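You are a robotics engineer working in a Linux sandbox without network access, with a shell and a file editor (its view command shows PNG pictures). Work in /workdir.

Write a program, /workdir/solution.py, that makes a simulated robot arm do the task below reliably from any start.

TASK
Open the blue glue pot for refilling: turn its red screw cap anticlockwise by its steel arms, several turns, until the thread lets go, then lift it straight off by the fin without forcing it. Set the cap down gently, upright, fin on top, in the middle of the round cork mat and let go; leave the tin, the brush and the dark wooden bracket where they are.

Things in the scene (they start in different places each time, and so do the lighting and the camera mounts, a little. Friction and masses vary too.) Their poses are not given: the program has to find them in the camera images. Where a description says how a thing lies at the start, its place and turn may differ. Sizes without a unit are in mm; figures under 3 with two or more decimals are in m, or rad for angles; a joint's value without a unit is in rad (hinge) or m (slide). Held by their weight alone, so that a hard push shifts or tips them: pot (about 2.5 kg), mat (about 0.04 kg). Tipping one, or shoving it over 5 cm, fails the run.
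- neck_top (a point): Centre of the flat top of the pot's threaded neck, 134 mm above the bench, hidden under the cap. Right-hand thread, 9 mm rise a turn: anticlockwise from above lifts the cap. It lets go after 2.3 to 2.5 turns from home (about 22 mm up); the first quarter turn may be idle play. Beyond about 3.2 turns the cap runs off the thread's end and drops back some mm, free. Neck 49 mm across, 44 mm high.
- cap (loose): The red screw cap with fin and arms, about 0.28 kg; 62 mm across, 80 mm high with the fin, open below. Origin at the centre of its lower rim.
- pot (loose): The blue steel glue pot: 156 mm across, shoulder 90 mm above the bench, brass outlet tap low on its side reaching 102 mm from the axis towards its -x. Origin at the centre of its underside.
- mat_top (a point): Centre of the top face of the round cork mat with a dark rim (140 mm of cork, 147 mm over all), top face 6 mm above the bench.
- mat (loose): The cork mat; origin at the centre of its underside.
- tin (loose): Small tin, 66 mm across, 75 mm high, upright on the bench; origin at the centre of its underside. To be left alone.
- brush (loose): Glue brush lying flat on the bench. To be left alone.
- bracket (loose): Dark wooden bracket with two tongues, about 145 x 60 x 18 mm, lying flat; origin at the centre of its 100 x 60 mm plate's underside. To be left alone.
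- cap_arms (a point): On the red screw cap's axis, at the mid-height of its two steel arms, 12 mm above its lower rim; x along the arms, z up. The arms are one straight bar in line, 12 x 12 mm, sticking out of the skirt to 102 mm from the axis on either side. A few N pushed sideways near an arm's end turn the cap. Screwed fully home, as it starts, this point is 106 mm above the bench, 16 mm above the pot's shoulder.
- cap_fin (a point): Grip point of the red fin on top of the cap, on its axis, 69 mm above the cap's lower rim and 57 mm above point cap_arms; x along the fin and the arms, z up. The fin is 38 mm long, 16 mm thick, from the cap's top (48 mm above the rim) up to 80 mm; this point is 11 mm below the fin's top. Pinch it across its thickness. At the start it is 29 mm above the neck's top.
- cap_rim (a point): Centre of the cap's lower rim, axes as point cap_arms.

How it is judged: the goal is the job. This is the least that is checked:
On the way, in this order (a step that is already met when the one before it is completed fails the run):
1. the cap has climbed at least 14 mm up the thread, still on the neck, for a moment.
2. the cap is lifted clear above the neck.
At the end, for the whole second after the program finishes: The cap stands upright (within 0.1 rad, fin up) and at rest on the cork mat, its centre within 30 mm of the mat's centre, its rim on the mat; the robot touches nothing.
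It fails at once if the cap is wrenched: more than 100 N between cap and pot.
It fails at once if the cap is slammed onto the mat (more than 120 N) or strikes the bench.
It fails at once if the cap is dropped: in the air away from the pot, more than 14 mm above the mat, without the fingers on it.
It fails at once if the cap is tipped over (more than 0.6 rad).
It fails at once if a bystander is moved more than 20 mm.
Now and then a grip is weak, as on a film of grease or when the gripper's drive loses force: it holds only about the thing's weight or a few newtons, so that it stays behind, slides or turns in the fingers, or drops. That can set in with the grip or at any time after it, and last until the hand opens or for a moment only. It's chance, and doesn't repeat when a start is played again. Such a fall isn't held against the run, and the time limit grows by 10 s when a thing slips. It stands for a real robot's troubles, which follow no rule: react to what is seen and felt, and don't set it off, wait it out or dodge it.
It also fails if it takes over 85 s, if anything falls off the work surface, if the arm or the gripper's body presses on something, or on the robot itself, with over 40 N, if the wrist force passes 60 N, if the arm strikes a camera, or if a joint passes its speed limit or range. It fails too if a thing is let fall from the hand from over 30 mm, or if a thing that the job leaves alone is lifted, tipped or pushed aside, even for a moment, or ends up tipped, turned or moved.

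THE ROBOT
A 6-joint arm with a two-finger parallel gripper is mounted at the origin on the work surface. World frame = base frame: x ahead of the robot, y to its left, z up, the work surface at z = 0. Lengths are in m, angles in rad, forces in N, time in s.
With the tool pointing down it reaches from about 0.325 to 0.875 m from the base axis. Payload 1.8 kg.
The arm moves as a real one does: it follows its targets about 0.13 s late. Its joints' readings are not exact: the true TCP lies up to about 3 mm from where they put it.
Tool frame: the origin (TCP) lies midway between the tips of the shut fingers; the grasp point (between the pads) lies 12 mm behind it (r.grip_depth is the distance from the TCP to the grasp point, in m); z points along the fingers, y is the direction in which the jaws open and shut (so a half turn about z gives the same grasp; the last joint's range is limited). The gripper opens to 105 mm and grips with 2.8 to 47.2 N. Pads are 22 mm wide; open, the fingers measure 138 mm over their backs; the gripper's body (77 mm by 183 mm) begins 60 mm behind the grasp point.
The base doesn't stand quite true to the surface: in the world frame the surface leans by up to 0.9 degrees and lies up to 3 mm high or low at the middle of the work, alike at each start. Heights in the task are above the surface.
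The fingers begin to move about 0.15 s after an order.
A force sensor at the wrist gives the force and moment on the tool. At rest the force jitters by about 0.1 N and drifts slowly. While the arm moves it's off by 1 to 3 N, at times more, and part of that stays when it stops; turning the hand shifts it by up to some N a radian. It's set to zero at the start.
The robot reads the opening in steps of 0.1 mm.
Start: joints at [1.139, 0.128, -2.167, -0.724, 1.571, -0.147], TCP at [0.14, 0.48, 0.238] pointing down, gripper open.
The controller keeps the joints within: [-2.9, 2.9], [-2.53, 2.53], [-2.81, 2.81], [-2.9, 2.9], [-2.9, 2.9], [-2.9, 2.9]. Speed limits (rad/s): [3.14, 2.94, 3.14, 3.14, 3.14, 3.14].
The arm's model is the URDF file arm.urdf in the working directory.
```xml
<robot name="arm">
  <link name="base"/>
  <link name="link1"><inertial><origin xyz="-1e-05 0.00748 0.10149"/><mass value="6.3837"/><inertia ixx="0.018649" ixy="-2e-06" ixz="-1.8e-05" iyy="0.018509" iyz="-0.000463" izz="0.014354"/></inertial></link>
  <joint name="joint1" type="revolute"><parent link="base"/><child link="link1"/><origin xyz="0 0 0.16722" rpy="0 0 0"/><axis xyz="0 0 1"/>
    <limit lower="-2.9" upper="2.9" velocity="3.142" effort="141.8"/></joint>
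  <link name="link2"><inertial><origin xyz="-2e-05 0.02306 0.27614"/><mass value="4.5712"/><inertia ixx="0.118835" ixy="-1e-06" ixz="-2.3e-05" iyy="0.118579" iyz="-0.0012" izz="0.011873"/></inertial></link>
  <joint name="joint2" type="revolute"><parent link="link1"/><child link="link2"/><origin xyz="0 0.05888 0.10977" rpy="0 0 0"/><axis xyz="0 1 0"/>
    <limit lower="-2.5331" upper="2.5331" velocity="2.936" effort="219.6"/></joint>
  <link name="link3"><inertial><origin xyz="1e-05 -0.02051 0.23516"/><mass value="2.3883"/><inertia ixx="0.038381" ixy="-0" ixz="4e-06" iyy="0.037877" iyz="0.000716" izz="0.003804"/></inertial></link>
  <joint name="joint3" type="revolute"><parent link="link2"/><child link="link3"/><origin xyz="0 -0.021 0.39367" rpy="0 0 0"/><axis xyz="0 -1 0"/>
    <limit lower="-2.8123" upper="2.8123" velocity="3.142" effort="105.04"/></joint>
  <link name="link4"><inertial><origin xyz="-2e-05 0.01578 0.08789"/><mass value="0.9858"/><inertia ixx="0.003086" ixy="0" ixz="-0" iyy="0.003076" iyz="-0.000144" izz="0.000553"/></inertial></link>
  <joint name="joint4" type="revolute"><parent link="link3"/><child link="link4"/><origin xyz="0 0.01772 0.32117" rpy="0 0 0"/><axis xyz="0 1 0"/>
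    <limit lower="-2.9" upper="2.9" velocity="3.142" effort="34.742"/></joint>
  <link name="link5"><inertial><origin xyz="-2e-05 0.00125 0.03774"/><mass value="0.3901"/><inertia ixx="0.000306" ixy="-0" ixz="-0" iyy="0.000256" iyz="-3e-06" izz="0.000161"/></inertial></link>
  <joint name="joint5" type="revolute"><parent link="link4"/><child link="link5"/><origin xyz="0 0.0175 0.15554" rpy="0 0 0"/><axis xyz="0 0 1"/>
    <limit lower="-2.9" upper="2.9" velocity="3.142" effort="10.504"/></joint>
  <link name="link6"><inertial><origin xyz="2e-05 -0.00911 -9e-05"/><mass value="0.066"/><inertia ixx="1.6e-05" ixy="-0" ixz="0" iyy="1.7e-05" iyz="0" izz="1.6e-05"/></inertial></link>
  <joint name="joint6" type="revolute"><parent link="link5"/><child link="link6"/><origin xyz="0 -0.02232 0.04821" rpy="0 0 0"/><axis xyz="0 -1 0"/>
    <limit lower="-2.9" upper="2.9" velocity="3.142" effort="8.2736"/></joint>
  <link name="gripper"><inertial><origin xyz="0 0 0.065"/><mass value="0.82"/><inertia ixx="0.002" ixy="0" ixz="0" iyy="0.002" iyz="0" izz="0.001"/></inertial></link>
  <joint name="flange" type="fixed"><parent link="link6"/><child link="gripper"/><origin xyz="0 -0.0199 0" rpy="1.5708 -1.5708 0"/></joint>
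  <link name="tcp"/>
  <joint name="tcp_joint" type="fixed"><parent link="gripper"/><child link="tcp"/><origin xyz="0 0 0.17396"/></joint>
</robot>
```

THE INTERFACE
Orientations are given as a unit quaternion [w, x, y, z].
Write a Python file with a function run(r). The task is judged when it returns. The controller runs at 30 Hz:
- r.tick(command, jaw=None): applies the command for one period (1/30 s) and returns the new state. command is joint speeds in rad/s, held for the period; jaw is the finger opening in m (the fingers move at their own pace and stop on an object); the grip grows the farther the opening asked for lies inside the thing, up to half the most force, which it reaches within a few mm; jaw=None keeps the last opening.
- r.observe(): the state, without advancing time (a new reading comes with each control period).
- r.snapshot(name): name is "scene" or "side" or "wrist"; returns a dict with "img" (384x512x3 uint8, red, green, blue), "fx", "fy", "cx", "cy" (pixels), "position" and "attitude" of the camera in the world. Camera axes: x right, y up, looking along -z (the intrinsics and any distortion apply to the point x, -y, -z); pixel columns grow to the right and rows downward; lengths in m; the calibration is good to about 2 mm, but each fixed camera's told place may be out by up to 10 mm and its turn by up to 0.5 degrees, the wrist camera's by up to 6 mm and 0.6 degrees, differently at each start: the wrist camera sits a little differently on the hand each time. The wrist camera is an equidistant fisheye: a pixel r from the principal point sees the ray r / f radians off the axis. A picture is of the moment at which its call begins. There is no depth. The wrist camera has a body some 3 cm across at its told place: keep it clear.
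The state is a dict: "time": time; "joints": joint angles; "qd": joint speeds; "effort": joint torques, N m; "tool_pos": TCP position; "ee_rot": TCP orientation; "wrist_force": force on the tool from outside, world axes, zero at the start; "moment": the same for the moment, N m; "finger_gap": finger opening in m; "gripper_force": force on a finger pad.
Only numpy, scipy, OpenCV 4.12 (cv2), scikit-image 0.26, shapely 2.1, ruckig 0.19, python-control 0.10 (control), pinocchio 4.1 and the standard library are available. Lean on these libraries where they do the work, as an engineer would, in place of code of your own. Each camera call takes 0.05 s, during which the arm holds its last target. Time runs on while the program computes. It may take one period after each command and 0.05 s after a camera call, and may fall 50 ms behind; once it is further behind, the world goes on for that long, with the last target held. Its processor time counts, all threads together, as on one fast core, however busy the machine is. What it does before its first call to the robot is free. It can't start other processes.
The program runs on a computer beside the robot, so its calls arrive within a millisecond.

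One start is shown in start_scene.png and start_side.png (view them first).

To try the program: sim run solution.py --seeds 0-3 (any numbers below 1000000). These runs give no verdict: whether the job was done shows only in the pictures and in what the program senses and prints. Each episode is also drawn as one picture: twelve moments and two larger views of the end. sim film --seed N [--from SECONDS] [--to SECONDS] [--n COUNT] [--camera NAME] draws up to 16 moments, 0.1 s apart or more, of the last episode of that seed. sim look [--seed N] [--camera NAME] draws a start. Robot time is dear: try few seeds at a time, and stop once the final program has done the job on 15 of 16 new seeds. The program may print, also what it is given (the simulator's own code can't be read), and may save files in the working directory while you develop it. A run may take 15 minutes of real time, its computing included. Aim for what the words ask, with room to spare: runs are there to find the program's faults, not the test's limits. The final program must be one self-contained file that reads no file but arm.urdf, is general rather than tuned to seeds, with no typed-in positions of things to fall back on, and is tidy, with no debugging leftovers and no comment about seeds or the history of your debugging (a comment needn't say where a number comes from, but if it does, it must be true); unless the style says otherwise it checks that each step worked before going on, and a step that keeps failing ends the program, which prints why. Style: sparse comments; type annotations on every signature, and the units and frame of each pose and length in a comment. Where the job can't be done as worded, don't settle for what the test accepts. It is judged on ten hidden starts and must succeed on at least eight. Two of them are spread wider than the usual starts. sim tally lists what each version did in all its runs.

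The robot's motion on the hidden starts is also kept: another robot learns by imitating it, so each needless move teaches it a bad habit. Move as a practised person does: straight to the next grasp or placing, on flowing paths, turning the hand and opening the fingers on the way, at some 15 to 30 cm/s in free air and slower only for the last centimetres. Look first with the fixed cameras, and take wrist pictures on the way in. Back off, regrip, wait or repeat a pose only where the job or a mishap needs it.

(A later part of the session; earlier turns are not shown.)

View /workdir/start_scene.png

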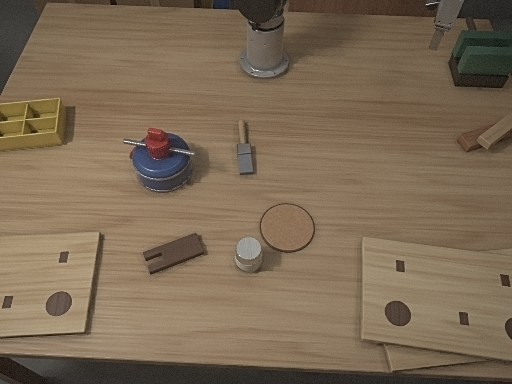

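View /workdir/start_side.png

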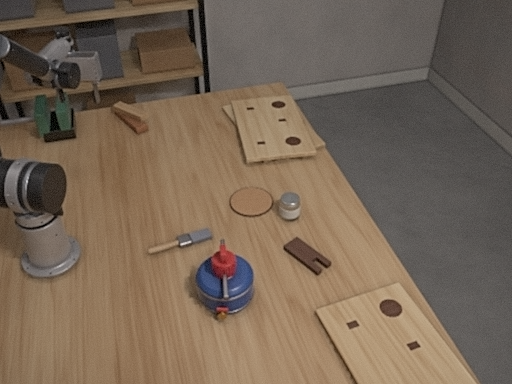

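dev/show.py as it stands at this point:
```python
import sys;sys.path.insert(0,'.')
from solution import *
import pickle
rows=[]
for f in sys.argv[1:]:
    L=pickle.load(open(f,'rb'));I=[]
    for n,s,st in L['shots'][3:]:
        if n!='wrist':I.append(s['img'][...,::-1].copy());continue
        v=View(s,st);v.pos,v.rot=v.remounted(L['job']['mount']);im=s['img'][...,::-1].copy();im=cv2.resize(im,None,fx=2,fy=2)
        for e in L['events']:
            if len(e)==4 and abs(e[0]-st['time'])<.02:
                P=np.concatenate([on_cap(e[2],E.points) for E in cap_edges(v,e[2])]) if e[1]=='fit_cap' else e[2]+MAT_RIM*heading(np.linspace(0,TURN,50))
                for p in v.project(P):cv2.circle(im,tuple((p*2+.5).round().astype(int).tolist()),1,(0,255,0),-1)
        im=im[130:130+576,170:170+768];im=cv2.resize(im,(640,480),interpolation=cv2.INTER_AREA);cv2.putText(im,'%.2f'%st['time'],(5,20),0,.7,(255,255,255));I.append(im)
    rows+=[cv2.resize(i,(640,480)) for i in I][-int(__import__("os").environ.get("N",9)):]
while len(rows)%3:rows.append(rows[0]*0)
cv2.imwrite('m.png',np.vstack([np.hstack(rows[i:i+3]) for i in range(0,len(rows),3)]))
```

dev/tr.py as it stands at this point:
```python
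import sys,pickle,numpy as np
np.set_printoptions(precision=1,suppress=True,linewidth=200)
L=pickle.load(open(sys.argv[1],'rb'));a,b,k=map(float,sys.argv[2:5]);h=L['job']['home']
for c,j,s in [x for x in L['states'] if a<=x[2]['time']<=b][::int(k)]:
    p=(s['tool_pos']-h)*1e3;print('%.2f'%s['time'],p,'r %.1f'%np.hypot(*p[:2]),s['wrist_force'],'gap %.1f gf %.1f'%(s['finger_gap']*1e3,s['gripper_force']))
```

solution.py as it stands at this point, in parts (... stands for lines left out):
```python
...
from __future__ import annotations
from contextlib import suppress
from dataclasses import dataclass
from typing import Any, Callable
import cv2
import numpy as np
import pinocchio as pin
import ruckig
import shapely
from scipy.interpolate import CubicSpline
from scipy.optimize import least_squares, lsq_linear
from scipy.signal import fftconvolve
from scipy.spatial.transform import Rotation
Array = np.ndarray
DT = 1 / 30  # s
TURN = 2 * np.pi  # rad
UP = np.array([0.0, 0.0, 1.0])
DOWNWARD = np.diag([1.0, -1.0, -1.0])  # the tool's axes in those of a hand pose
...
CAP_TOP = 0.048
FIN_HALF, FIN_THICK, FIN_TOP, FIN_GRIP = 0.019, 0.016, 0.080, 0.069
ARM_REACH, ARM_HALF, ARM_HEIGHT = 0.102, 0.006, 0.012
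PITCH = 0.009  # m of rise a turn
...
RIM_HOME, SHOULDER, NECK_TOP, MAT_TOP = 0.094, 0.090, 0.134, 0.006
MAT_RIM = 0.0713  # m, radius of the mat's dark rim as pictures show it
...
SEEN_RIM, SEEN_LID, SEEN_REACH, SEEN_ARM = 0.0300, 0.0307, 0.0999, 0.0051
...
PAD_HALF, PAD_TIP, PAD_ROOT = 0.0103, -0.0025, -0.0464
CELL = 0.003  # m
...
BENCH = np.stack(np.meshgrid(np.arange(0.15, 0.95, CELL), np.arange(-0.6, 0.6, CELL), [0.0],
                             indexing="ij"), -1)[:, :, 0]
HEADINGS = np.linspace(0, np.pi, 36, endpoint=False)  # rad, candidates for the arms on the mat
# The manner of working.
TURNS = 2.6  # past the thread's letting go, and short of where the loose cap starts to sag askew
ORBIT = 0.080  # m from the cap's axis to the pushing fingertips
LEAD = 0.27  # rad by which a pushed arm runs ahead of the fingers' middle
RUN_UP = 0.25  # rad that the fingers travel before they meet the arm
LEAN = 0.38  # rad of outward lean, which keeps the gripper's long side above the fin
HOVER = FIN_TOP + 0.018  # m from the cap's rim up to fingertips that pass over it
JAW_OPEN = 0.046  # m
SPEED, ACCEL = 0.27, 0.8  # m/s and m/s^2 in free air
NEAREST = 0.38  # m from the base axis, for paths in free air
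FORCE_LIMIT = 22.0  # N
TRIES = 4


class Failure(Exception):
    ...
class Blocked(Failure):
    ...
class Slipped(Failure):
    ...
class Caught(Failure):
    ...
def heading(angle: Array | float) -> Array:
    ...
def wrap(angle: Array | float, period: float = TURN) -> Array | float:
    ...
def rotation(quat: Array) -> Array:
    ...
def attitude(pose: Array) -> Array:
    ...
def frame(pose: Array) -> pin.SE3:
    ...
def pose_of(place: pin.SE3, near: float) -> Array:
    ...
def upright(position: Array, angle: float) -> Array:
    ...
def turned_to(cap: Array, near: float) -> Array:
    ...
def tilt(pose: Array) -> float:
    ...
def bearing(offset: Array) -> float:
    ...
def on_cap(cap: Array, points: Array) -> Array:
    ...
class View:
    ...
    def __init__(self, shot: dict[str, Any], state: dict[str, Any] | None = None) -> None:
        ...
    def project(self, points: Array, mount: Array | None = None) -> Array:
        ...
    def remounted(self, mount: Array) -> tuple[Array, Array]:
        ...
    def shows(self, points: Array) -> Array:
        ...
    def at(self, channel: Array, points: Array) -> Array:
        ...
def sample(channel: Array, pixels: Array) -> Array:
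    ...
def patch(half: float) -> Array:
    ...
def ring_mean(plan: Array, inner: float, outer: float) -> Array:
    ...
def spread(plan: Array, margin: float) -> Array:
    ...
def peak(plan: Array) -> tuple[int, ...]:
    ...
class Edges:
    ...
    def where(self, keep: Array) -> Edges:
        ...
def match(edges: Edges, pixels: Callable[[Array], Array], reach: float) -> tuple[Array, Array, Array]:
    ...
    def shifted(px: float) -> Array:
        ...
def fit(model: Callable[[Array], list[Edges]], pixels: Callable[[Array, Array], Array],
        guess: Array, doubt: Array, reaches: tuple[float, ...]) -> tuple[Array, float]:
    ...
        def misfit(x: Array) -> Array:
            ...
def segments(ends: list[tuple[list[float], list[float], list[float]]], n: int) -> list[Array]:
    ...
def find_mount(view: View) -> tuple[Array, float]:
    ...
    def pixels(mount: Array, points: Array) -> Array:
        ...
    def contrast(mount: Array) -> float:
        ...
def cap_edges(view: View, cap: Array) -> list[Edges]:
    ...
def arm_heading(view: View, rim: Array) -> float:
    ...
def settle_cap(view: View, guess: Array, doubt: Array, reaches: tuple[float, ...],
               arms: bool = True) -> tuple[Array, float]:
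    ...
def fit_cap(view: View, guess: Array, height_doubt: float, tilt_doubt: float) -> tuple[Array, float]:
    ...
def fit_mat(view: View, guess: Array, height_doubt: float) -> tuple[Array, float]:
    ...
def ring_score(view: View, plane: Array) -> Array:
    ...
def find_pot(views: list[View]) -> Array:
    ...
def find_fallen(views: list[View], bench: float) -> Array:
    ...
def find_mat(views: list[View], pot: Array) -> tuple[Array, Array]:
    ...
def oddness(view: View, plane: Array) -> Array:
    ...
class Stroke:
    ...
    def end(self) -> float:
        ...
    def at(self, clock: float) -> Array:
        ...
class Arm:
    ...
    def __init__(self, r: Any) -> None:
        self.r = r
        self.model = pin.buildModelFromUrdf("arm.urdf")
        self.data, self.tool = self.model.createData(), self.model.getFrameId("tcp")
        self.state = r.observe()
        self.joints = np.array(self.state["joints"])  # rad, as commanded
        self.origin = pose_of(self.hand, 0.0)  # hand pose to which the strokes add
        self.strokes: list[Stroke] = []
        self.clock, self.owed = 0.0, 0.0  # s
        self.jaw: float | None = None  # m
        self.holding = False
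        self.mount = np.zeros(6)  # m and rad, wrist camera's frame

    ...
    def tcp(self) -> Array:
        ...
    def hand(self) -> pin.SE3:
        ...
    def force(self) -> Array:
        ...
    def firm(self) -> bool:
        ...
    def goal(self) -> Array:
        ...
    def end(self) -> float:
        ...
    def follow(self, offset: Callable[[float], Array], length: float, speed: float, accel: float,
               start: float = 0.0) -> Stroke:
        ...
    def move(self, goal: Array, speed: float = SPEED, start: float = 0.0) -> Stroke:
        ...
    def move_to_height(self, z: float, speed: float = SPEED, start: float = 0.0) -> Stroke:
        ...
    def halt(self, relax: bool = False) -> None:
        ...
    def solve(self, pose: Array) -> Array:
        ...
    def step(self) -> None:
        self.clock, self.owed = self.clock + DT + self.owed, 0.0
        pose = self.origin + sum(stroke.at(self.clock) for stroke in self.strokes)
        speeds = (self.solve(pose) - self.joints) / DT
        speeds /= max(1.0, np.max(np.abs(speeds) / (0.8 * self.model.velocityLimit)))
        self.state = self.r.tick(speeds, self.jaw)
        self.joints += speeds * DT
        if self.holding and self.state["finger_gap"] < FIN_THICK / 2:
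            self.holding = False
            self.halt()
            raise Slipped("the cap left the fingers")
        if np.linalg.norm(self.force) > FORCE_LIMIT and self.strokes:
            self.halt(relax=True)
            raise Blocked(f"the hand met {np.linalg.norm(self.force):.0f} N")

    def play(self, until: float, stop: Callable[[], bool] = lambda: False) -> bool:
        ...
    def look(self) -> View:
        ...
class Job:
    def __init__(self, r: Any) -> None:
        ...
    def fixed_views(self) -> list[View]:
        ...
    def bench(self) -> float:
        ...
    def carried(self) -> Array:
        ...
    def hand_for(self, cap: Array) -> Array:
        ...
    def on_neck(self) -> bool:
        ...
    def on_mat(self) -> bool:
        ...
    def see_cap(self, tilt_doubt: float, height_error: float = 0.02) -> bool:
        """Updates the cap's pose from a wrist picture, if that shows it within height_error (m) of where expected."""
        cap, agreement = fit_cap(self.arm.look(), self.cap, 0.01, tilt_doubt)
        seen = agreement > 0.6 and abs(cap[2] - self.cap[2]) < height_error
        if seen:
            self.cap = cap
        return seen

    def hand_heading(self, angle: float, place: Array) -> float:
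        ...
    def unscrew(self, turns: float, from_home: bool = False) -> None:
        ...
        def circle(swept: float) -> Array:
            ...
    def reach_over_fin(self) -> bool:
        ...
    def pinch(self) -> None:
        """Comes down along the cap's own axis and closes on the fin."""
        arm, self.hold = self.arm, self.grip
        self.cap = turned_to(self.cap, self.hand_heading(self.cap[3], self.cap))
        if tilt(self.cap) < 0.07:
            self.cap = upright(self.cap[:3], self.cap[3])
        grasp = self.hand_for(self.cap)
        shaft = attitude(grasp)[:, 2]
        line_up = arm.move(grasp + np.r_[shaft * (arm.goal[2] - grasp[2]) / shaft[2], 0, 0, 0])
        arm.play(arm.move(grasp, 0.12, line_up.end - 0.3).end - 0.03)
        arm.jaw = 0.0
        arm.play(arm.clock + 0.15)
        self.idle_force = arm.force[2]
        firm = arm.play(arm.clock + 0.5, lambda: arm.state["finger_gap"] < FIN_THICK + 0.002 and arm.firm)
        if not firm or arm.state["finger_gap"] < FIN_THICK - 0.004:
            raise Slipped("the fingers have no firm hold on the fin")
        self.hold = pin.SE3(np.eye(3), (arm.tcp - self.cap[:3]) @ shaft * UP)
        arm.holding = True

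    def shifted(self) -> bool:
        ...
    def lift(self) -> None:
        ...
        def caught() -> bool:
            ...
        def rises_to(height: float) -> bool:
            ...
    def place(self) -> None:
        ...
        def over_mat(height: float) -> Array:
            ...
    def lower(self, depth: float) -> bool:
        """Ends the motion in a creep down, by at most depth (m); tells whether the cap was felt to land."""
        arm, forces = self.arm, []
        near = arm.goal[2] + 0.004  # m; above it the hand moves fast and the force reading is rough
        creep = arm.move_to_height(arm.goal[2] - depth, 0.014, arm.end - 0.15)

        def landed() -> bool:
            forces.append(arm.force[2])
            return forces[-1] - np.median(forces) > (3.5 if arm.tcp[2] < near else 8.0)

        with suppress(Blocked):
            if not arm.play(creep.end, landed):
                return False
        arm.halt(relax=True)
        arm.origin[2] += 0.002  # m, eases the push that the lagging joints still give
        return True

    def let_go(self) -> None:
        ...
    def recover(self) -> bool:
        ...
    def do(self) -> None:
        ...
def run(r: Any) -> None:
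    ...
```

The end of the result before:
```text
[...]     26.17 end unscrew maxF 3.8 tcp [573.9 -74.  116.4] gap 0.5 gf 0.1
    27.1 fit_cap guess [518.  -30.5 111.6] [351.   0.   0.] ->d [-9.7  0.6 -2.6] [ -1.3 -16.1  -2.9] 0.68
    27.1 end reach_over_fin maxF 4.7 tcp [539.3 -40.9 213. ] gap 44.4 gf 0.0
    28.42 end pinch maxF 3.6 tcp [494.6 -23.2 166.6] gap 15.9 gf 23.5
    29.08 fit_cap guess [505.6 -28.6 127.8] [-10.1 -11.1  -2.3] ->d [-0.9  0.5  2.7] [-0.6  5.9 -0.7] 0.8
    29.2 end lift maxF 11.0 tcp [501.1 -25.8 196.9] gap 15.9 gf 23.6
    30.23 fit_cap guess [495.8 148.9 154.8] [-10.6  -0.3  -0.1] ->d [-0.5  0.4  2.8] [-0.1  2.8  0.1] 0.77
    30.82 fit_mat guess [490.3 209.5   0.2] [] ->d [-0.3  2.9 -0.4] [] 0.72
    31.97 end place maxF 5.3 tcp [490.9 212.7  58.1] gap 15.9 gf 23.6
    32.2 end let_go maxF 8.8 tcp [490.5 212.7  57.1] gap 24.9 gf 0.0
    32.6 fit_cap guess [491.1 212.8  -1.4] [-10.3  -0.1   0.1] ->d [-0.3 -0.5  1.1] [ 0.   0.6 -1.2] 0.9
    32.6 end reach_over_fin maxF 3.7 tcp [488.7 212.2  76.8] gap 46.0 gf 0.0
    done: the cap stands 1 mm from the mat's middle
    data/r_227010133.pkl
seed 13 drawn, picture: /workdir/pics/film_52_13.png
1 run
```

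```bash
cd /workdir; N=3 python3 dev/show.py data/r_226931420.pkl; cp m.png m2.png; python3 - <<'E'
import pickle
L=pickle.load(open('data/r_227010133.pkl','rb'));L['shots']=L['shots'][:9];pickle.dump(L,open('data/tmp.pkl','wb'))
E
N=6 python3 dev/show.py data/tmp.pkl; python3 dev/tr.py data/r_227010133.pkl 12.6 14.1 1
```

View /workdir/m.png

View /workdir/pics/film_51_12.png

```text
12.62 [ 7.9 -2.7 86.4] r 8.3 [ 3.7  1.2 -0. ] gap 25.3 gf 0.0
12.65 [ 7.8 -2.8 86.3] r 8.2 [ 3.2 -1.4  0.6] gap 19.2 gf 0.6
12.68 [ 7.7 -2.9 86.2] r 8.2 [ 2.4 -1.1  1.3] gap 15.9 gf 23.5
12.72 [ 7.6 -3.  86.2] r 8.2 [ 3.5 -0.5 -0.1] gap 15.9 gf 23.5
12.75 [ 7.6 -3.1 86.2] r 8.2 [ 3.3  0.1 -0.1] gap 15.9 gf 23.5
12.78 [ 7.6 -3.1 86.2] r 8.2 [3.6 0.  0.6] gap 15.9 gf 23.5
12.82 [ 7.6 -3.1 86.2] r 8.2 [ 3.5 -0.2  0.3] gap 15.9 gf 23.5
12.85 [ 7.6 -3.1 86.2] r 8.2 [ 3.6 -0.1  0.3] gap 15.9 gf 23.5
12.88 [ 7.6 -3.1 86.2] r 8.2 [ 4.   0.  -0.5] gap 15.9 gf 23.5
12.92 [ 7.4 -3.1 86.4] r 8.0 [ 3.8  0.3 -2.3] gap 15.9 gf 23.5
12.95 [ 6.7 -2.9 86.8] r 7.3 [ 4.6 -0.3 -1.4] gap 15.9 gf 23.5
12.98 [ 5.4 -2.6 87.2] r 6.0 [ 3.8  0.5 -2.5] gap 15.9 gf 23.5
13.02 [ 4.1 -2.2 88.1] r 4.7 [ 6.9 -0.1 -5.9] gap 15.9 gf 23.6
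13.05 [ 3.9 -2.1 90.2] r 4.4 [ 7.5 -1.1 -5.1] gap 15.9 gf 23.6
13.08 [ 4.2 -2.2 92.9] r 4.7 [ 4.  -0.1 -2.8] gap 15.9 gf 23.6
13.12 [ 4.4 -2.3 95.7] r 5.0 [ 3.2 -0.8 -3.1] gap 15.9 gf 23.6
13.15 [ 4.9 -2.3 98.7] r 5.4 [ 3.3  0.9 -0.9] gap 16.6 gf 0.0
13.18 [  5.4  -2.4 101.8] r 5.9 [ 3.3  0.8 -0.5] gap 19.8 gf 0.0
13.22 [  6.   -3.1 105.2] r 6.8 [ 2.4  0.9 -0.5] gap 21.9 gf 0.1
13.25 [  7.2  -4.  108.8] r 8.3 [3.2 1.  1.5] gap 22.9 gf 0.0
13.28 [  8.1  -4.6 111.5] r 9.3 [3.6 1.  1.7] gap 23.4 gf 0.0
13.32 [  8.3  -5.  112.7] r 9.7 [3.3 1.2 1.1] gap 23.7 gf 0.0
13.35 [  8.1  -5.1 112.6] r 9.6 [3.8 1.1 0.5] gap 23.2 gf 0.0
13.38 [  7.7  -5.2 112.1] r 9.2 [ 3.3  1.3 -0. ] gap 19.8 gf 0.0
13.42 [  7.5  -5.2 111.4] r 9.1 [ 3.   1.  -0.4] gap 14.9 gf 0.0
13.45 [  7.4  -5.3 110.2] r 9.1 [3.2 0.9 0.4] gap 9.3 gf 0.0
13.48 [  7.3  -5.3 108.3] r 9.0 [3.2 1.1 0.6] gap 4.7 gf 0.0
13.52 [  7.   -5.2 105.8] r 8.8 [3.2 0.7 0.2] gap 2.3 gf 0.0
13.55 [  7.4  -5.3 103.7] r 9.1 [ 1.9 -2.2 17.6] gap 1.1 gf 9.7
13.58 [  9.1  -6.  103.2] r 10.9 [ 1.1 -3.9 24.5] gap 0.6 gf 12.9
13.62 [ 10.4  -6.2 102.9] r 12.1 [ 2.5 -3.2 27.9] gap 0.5 gf 14.5
13.65 [ 11.1  -6.2 102.7] r 12.7 [ 5.   0.6 28.3] gap 1.1 gf 14.1
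13.68 [ 11.4  -5.9 102.7] r 12.9 [ 6.9  3.1 26.8] gap 4.5 gf 13.0
13.72 [ 11.4  -5.7 102.6] r 12.8 [ 6.   2.1 23.9] gap 9.4 gf 11.5
13.75 [ 11.4  -5.5 102.5] r 12.6 [ 7.3  2.8 19.2] gap 15.1 gf 9.4
13.78 [ 11.3  -5.4 102.5] r 12.5 [ 6.9  2.  17.2] gap 21.2 gf 8.1
13.82 [ 10.9  -5.3 102. ] r 12.1 [5.6 1.7 7.2] gap 27.3 gf 2.9
13.85 [ 10.1  -5.1 101. ] r 11.3 [5.2 0.4 1.6] gap 33.6 gf 0.5
13.93 [ 8.1 -4.6 98.5] r 9.3 [3.2 0.8 0.2] gap 43.7 gf 0.0
13.97 [ 7.4 -4.5 97.6] r 8.7 [3.2 1.2 0.1] gap 44.9 gf 0.0
14.00 [ 7.  -4.4 97. ] r 8.3 [ 3.4  0.8 -0. ] gap 45.5 gf 0.0
14.03 [ 6.7 -4.1 96.7] r 7.9 [3.5 1.  0.2] gap 45.7 gf 0.0
14.07 [ 6.3 -3.6 96.3] r 7.2 [ 3.4 -0.   3.5] gap 45.9 gf 1.4
14.10 [ 5.6 -3.2 95.8] r 6.4 [ 3.9 -2.3  8.8] gap 46.0 gf 4.9
```

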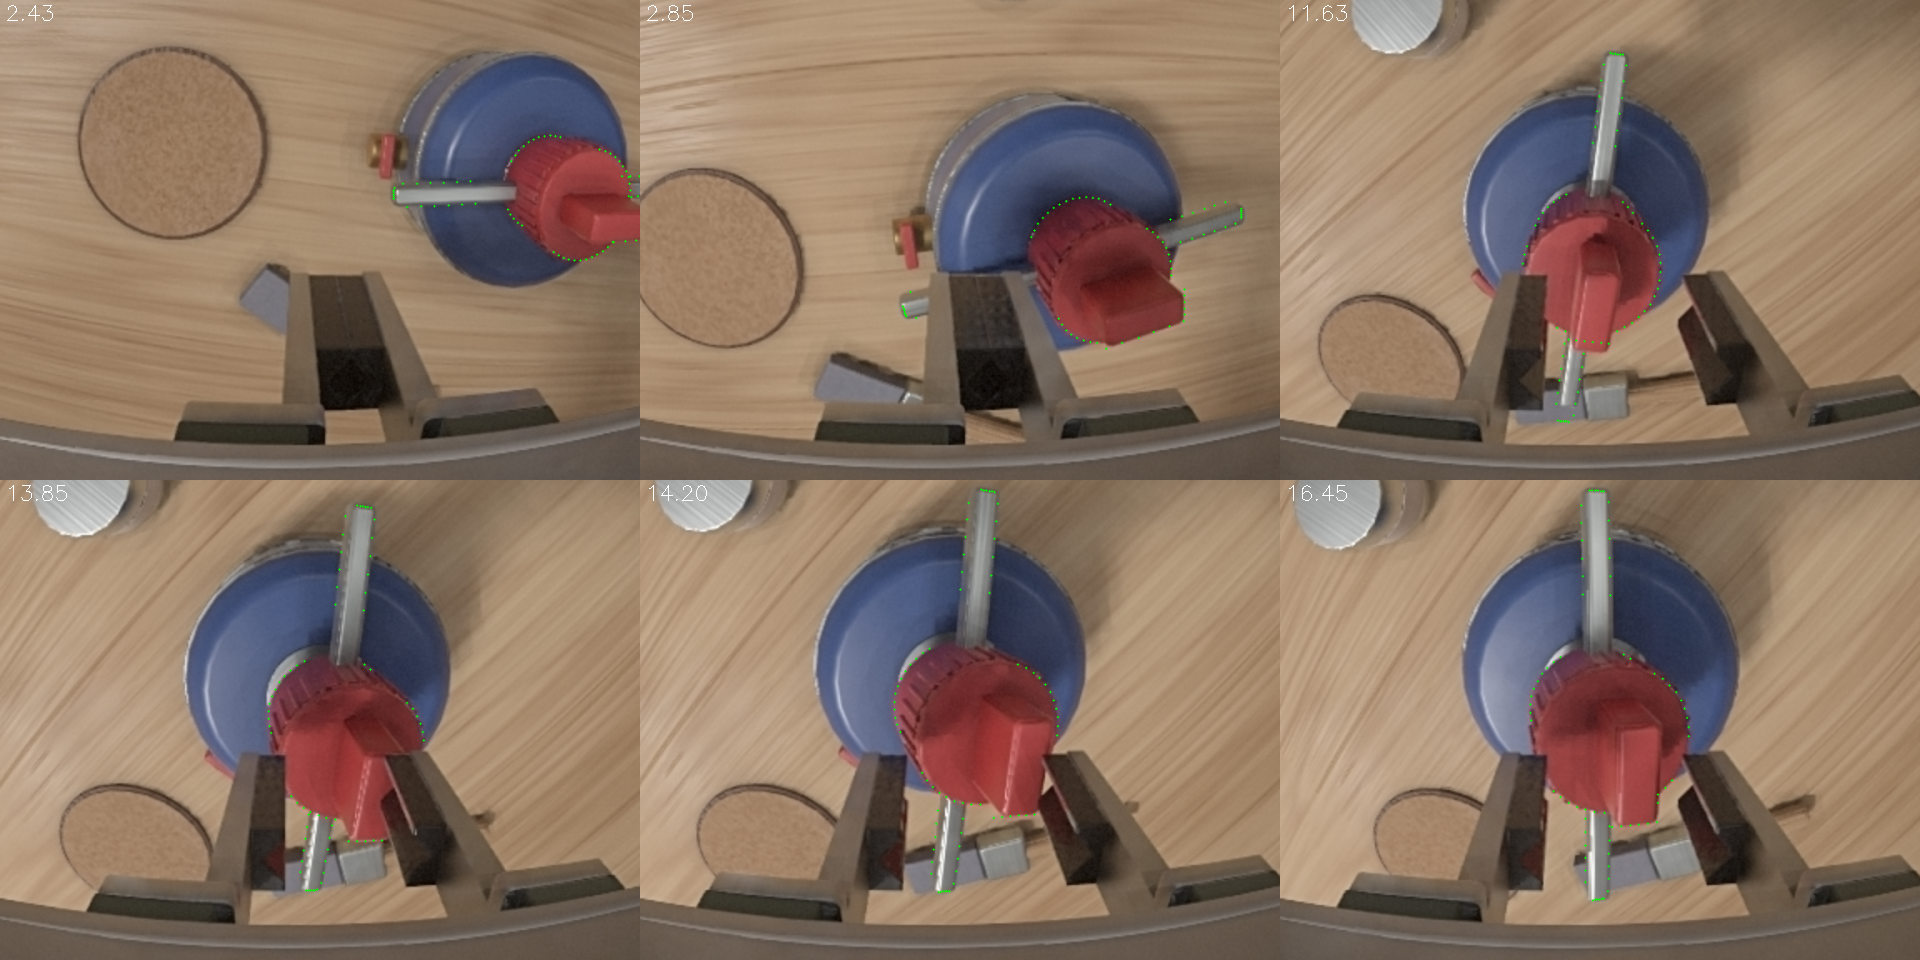

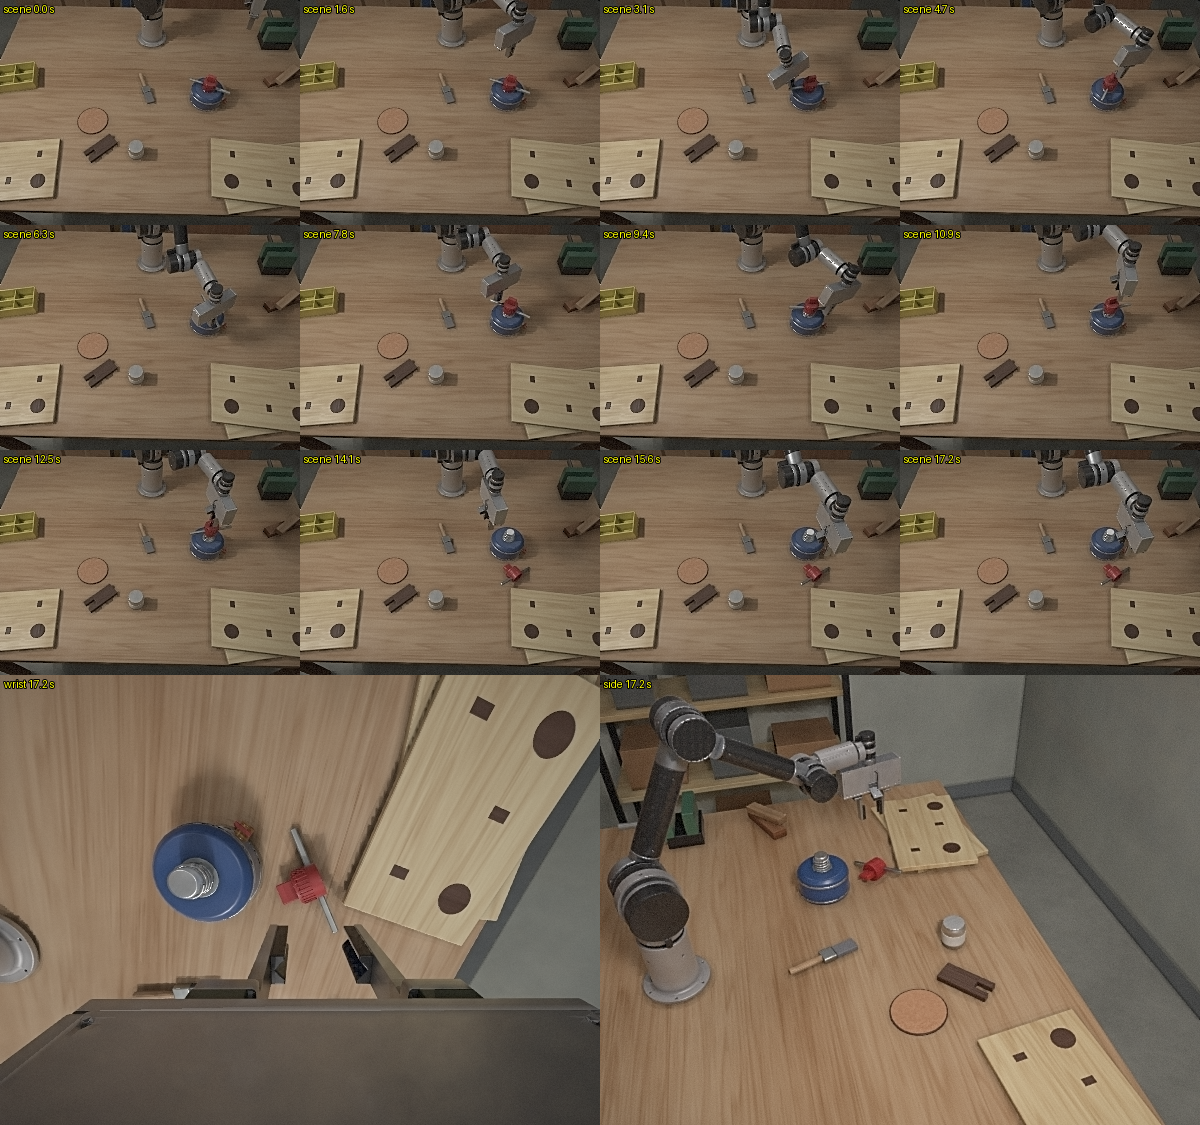

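```bash
cd /workdir; export OMP_NUM_THREADS=1; cat > dev/t10.py <<'E'
import sys;sys.path.insert(0,'.')
from solution import *
import pickle,glob
np.set_printoptions(precision=1,suppress=True,linewidth=200)
for f in sorted(glob.glob('data/r_226*.pkl')+glob.glob('data/r_227*.pkl')):
    L=pickle.load(open(f,'rb'));h=L['job']['home']
    for n,s,st in L['shots'][3:]:
        if n!='wrist' or st['finger_gap']<.03 or np.linalg.norm((st['tool_pos']-h)[:2])>.05:continue
        e=[e for e in L['events'] if len(e)==4 and abs(e[0]-st['time'])<.02]
        if not e:continue
        v=View(s,st);v.pos,v.rot=v.remounted(L['job']['mount']);g=upright(h+.023*UP,e[0][2][3])
        (a,ka),(b,kb)=fit_cap(v,g,.01,.005),fit_cap(v,g,.01,.1)
        print(f[-10:-4],round(st['time'],1),'upright',(a-g)[:3]*1e3,round(ka,2),' free',(b-g)[:3]*1e3,np.degrees(b[4:]),round(kb,2))
E
python3 dev/t10.py
```

```text
222379 12.9 upright [ 0.5  0.8 -1.6] 0.85  free [ 0.7  0.8 -1.3] [-0.8 -0. ] 0.84
223046 12.0 upright [ 1.4 -0.   0.2] 0.78  free [ 1.4 -0.2  0.2] [-0.2 -0.4] 0.79
223051 10.8 upright [-0.1 -0.1 -1.3] 0.81  free [ 0.1 -0.1 -1.4] [ 0.3 -0.3] 0.84
228436 11.7 upright [ 0.4  0.6 -0.9] 0.86  free [ 0.7  0.5 -0.8] [ 0.7 -0.9] 0.83
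256724 11.8 upright [ 0.1  0.7 -0.9] 0.85  free [-0.1  0.6 -0.8] [-0.4  0.6] 0.87
257780 11.4 upright [1.8 1.5 3.6] 0.77  free [1.8 1.3 3.7] [ 1. -1.] 0.77
354816 12.7 upright [ 0.9 -2.   1.3] 0.86  free [ 0.9 -2.1  1.8] [  8.6 -12. ] 0.87
355155 12.1 upright [-1.8 -0.5  0.5] 0.8  free [-1.7 -0.1  0.8] [-8.  11.7] 0.86
404947 12.8 upright [-0.1  0.4 -1. ] 0.9  free [-0.4  0.4 -0.9] [-0.5  0.4] 0.93
430592 11.6 upright [-1.1 -0.4  0.3] 0.86  free [-1.6 -0.8  0.3] [-1.   1.1] 0.83
430592 13.7 upright [-1.1 -0.6  0.2] 0.7  free [-1.2 -0.7  0.2] [ 0.8 -0.4] 0.68
430592 14.2 upright [-0.9 -0.6  1.1] 0.79  free [-1.1 -0.6  1. ] [ 1.  -0.5] 0.79
542162 12.7 upright [ 0.8 -2.2  2.2] 0.87  free [ 0.8 -2.2  1.9] [  8.7 -12. ] 0.87
543835 12.1 upright [-1.8 -0.1  1.6] 0.86  free [-1.9 -0.1  1.6] [-8. 12.] 0.85
594201 10.1 upright [ 0.8  0.7 -5.1] 0.85  free [ 0.7  0.5 -5.1] [ 0.7 -1. ] 0.91
594201 12.1 upright [ 2.  -6.  -1.2] 0.77  free [ 2.  -5.5 -0.7] [10.9  0.4] 0.78
594201 16.4 upright [2.8 4.6 0.4] 0.74  free [ 0.9 -3.2  1.6] [-14.5  -0.9] 0.93
653178 11.1 upright [-0.3  1.5  2.7] 0.79  free [-0.5  1.4  2.5] [ 0.9 -1.1] 0.81
654359 11.4 upright [-0.8  1.  -2.1] 0.83  free [-0.9  0.8 -2.2] [0.2 0.5] 0.81
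662038 12.8 upright [-0.4  0.7  0. ] 0.86  free [-0.3  0.7  0.1] [-0.2 -0.4] 0.87
662743 11.0 upright [-0.3  0.1 -0.5] 0.89  free [-0.1  0.1 -0.5] [ 1.2 -0.5] 0.9
662743 13.2 upright [ 0.3 -0.  -0.4] 0.77  free [ 0.7 -0.1 -0.4] [ 1.  -1.3] 0.8
693794 12.4 upright [ 0.2  1.  -0.9] 0.81  free [ 0.1  1.  -0.8] [-0.4  0.3] 0.8
698905 10.6 upright [-1.2  0.6 -0.1] 0.81  free [-1.2  0.5 -0.2] [-0.1  0.1] 0.81
702137 12.3 upright [ 0.6 -0.8  0.3] 0.87  free [ 0.7 -0.8  0.7] [1.3 0. ] 0.87
703062 10.9 upright [0.1 1.4 1. ] 0.8  free [0.2 1.2 1. ] [ 0.4 -0.4] 0.78
734701 11.3 upright [1.  1.1 0.9] 0.81  free [0.9 1.  1. ] [ 0.2 -0.3] 0.79
740917 11.9 upright [1.  0.7 0.1] 0.85  free [1.  0.7 0.2] [ 0.2 -0.1] 0.85
883518 11.8 upright [-2.7 -0.9  0.1] 0.77  free [-2.7 -1.1  0.1] [ 0.7 -0.4] 0.77
883518 14.3 upright [-2.  -0.4 -0.2] 0.79  free [-1.8 -0.5 -0.2] [ 0.  -6.3] 0.79
883518 14.6 upright [-0.8 -0.5  0.7] 0.86  free [-0.8 -0.4  0.7] [ 0.8 -2.1] 0.87
931420 11.0 upright [-0.   1.   1.1] 0.88  free [0.  0.9 0.9] [2.1 0.2] 0.87
010133 11.6 upright [ 0.9  0.3 -0.1] 0.78  free [0.8 1.6 5.8] [ 7.3 -1.1] 0.7
010133 13.8 upright [-0.8 -1.9 -0.4] 0.79  free [-0.8 -1.9 -0.3] [2.8 7.5] 0.79
010133 14.2 upright [0.  1.4 0.6] 0.67  free [ 0.2  1.7 -2.3] [ 7.4 12.3] 0.81
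010133 16.4 upright [-4.9  3.3 -2.5] 0.75  free [-4.9  3.1 -2.4] [ 7.8 13. ] 0.76
010133 20.7 upright [-3.2  5.  -1.2] 0.75  free [-6.3 -0.4 -1.8] [-12.7  -1.1] 0.88
010133 23.0 upright [-11.8  -0.7  -2.3] 0.84  free [-12.   -0.6  -2.2] [13.6  0.9] 0.86
010133 27.1 upright [-15.3   8.1   7. ] 0.41  free [-9.7  0.7 -2.1] [-16.1  -2.7] 0.67
```

```bash
cd /workdir; python3 - <<'E'
s=open('solution.py').read()
def rep(a,b):
    global s
    assert a in s,a
    s=s.replace(a,b)
rep('''        cap, agreement = fit_cap(self.arm.look(), self.cap, 0.01, tilt_doubt)
''','''        view = self.arm.look()
        fits = [fit_cap(view, self.cap, 0.01, tilt_doubt)]
        if tilt(fits[0][0]) > ASKEW:  # a grey thing behind an arm's tip can pass for a tilt
            fits.append(fit_cap(view, upright(self.cap[:3], self.cap[3]), 0.01, 0.005))
        cap, agreement = max(fits, key=lambda f: f[1])
''')
rep("if tilt(self.cap) < 0.07:","if tilt(self.cap) < ASKEW:")
rep("JAW_OPEN =","ASKEW = 0.07  # rad of tilt below which the cap is taken as upright\nJAW_OPEN =")
rep('''            self.halt()
            raise Slipped("the cap left''','''            self.halt()
            self.origin[2] = max(self.origin[2], self.tcp[2])
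            self.jaw = JAW_OPEN
            raise Slipped("the cap left''')
rep('''        """Ends the motion in a creep down''','''        """Ends the motion in a creep down''')
rep("self.clock, self.owed = 0.0, 0.0  # s","self.clock, self.owed = 0.0, 0.0  # s along the strokes; s to add to the next tick")
open('solution.py','w').write(s)
E
python3 -m pyflakes solution.py 2>/dev/null; awk 'length>120' solution.py; sim run solution.py --seeds 200-207 | sed 's/peaks.*limit)://'
```

```bash
cd /workdir; sim run solution.py --seeds 208-215 | sed 's/peaks.*limit)://'; sim tally | tail -4
```

```text
seed 200: ran (20.48 s, 0.08 s of it while the program computed)
   {'wrist_N': 9.69, 'joint_speed': 0.47}
  printed:
    done: the cap stands 2 mm from the mat's middle
seed 201: ran (18.32 s, 0.05 s of it while the program computed)
   {'wrist_N': 11.76, 'joint_speed': 0.59}
  printed:
    done: the cap stands 3 mm from the mat's middle
seed 202: ran (20.16 s, 0.12 s of it while the program computed)
   {'wrist_N': 11.56, 'joint_speed': 0.44}
  printed:
    done: the cap stands 2 mm from the mat's middle
seed 203: ran (18.72 s, 0.18 s of it while the program computed)
   {'wrist_N': 8.35, 'joint_speed': 0.48}
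  printed:
    done: the cap stands 2 mm from the mat's middle
seed 204: ran (18.63 s)
   {'wrist_N': 10.09, 'joint_speed': 0.49}
  printed:
    done: the cap stands 1 mm from the mat's middle
seed 205: ran (19.71 s, 0.07 s of it while the program computed)
   {'wrist_N': 10.49, 'joint_speed': 0.5}
  printed:
    done: the cap stands 1 mm from the mat's middle
seed 206: ran (18.8 s)
   {'wrist_N': 9.74, 'joint_speed': 0.3}
  printed:
    done: the cap stands 3 mm from the mat's middle
seed 207: ran (18.07 s, 0.07 s of it while the program computed)
   {'wrist_N': 10.33, 'joint_speed': 0.6}
  printed:
    done: the cap stands 3 mm from the mat's middle
seed 200 drawn, picture: /workdir/pics/film_60_200.png
seed 201 drawn, picture: /workdir/pics/film_60_201.png
seed 202 drawn, picture: /workdir/pics/film_60_202.png
seed 203 drawn, picture: /workdir/pics/film_60_203.png
seed 204 drawn, picture: /workdir/pics/film_60_204.png
seed 205 drawn, picture: /workdir/pics/film_60_205.png
seed 206 drawn, picture: /workdir/pics/film_60_206.png
seed 207 drawn, picture: /workdir/pics/film_60_207.png
8 run
```

```text
seed 208: ran (19.28 s, 0.18 s of it while the program computed)
   {'wrist_N': 10.01, 'joint_speed': 0.6}
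  printed:
    done: the cap stands 1 mm from the mat's middle
seed 209: ran (17.55 s, 0.05 s of it while the program computed)
   {'wrist_N': 13.31, 'joint_speed': 0.45}
  printed:
    done: the cap stands 3 mm from the mat's middle
seed 210: ran (18.54 s, 0.11 s of it while the program computed)
   {'wrist_N': 13.51, 'joint_speed': 0.6}
  printed:
    done: the cap stands 3 mm from the mat's middle
seed 211: ran (18.79 s, 0.16 s of it while the program computed)
   {'wrist_N': 13.48, 'joint_speed': 0.6}
  printed:
    done: the cap stands 2 mm from the mat's middle
seed 212: ran (18.12 s, 0.06 s of it while the program computed)
   {'wrist_N': 8.61, 'joint_speed': 0.61}
  printed:
    done: the cap stands 3 mm from the mat's middle
seed 213: ran (17.69 s, 0.16 s of it while the program computed)
   {'wrist_N': 9.64, 'joint_speed': 0.33}
  printed:
    done: the cap stands 1 mm from the mat's middle
seed 214: ran (19.74 s, 0.11 s of it while the program computed)
   {'wrist_N': 7.1, 'joint_speed': 0.3}
  printed:
    done: the cap stands 0 mm from the mat's middle
seed 215: ran (18.08 s, 0.05 s of it while the program computed)
   {'wrist_N': 7.72, 'joint_speed': 0.55}
  printed:
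    done: the cap stands 1 mm from the mat's middle
seed 208 drawn, picture: /workdir/pics/film_68_208.png
seed 209 drawn, picture: /workdir/pics/film_68_209.png
seed 210 drawn, picture: /workdir/pics/film_68_210.png
seed 211 drawn, picture: /workdir/pics/film_68_211.png
seed 212 drawn, picture: /workdir/pics/film_68_212.png
seed 213 drawn, picture: /workdir/pics/film_68_213.png
seed 214 drawn, picture: /workdir/pics/film_68_214.png
seed 215 drawn, picture: /workdir/pics/film_68_215.png
8 run
version 14, dev/logged.py: 1 runs, on seeds 11; peak wrist force 13 N, highest fall 0 mm, largest shift of a thing to be left alone 0 mm
version 15, dev/logged.py: 1 runs, on seeds 12; peak wrist force 7 N, highest fall 39 mm, largest shift of a thing to be left alone 0 mm
version 16, dev/logged.py: 1 runs, on seeds 13; peak wrist force 27 N, highest fall 5 mm, largest shift of a thing to be left alone 0 mm
version 17, solution.py as it stands: 16 runs, on seeds 200-215; peak wrist force 14 N, highest fall 0 mm, largest shift of a thing to be left alone 0 mm
```

```bash
cd /workdir; python3 - <<'E'
import cv2,glob,numpy as np
F=sorted(glob.glob('pics/film_6[08]_2??.png'),key=lambda f:f[-7:])
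I=[]
for f in F:
    im=cv2.imread(f)[675:];t=np.hstack([cv2.resize(im[:,130:480],(233,300)),cv2.resize(im[:,700:1150],(300,300))]);cv2.putText(t,f[-7:-4],(5,22),0,.7,(255,255,255),2);I.append(t)
cv2.imwrite('m.png',np.vstack([np.hstack(I[i:i+4]) for i in range(0,16,4)]))
import ast
T=ast.parse(open('solution.py').read())
print([n.name for n in ast.walk(T) if isinstance(n,ast.FunctionDef) and (n.returns is None or any(a.annotation is None and a.arg!='self' for a in n.args.args))])
names=[n.id for n in ast.walk(T) if isinstance(n,ast.Name)]
print([n for n in set(names) if n.isupper() and names.count(n)==1])
E
sim tally | sed -n 7,14p
```

View /workdir/m.png

```text
[]
[]
version 11, dev/logged.py: 2 runs, on seeds 0,5; peak wrist force 9 N, highest fall 0 mm, largest shift of a thing to be left alone 0 mm
version 12, dev/logged.py: 1 runs, on seeds 8; peak wrist force 21 N, highest fall 0 mm, largest shift of a thing to be left alone 0 mm
version 13, dev/logged.py: 10 runs, on seeds 100-109; peak wrist force 21 N, highest fall 0 mm, largest shift of a thing to be left alone 0 mm
version 14, dev/logged.py: 1 runs, on seeds 11; peak wrist force 13 N, highest fall 0 mm, largest shift of a thing to be left alone 0 mm
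version 15, dev/logged.py: 1 runs, on seeds 12; peak wrist force 7 N, highest fall 39 mm, largest shift of a thing to be left alone 0 mm
version 16, dev/logged.py: 1 runs, on seeds 13; peak wrist force 27 N, highest fall 5 mm, largest shift of a thing to be left alone 0 mm
version 17, solution.py as it stands: 16 runs, on seeds 200-215; peak wrist force 14 N, highest fall 0 mm, largest shift of a thing to be left alone 0 mm
```

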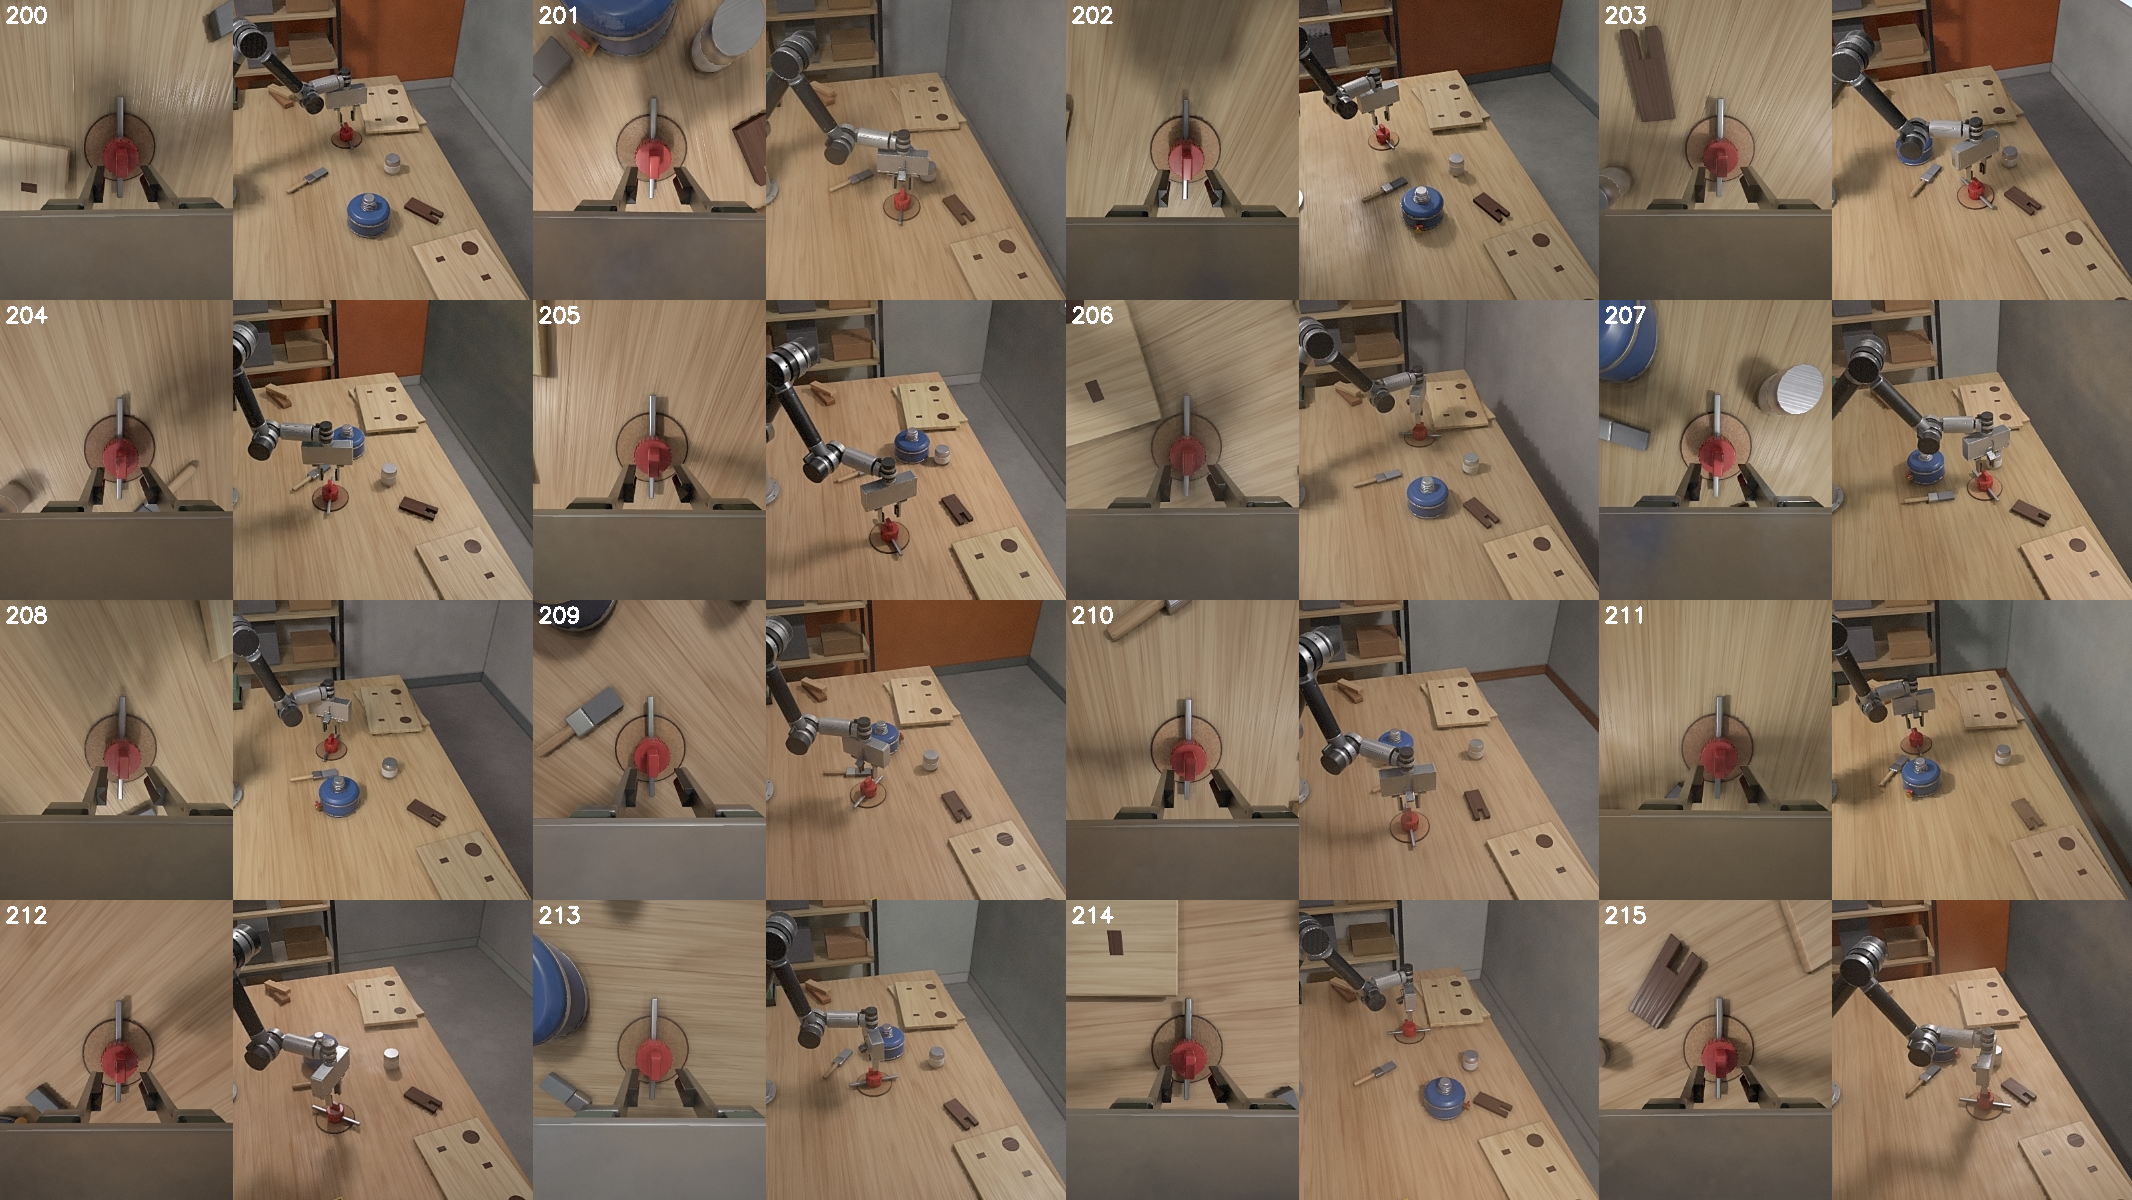

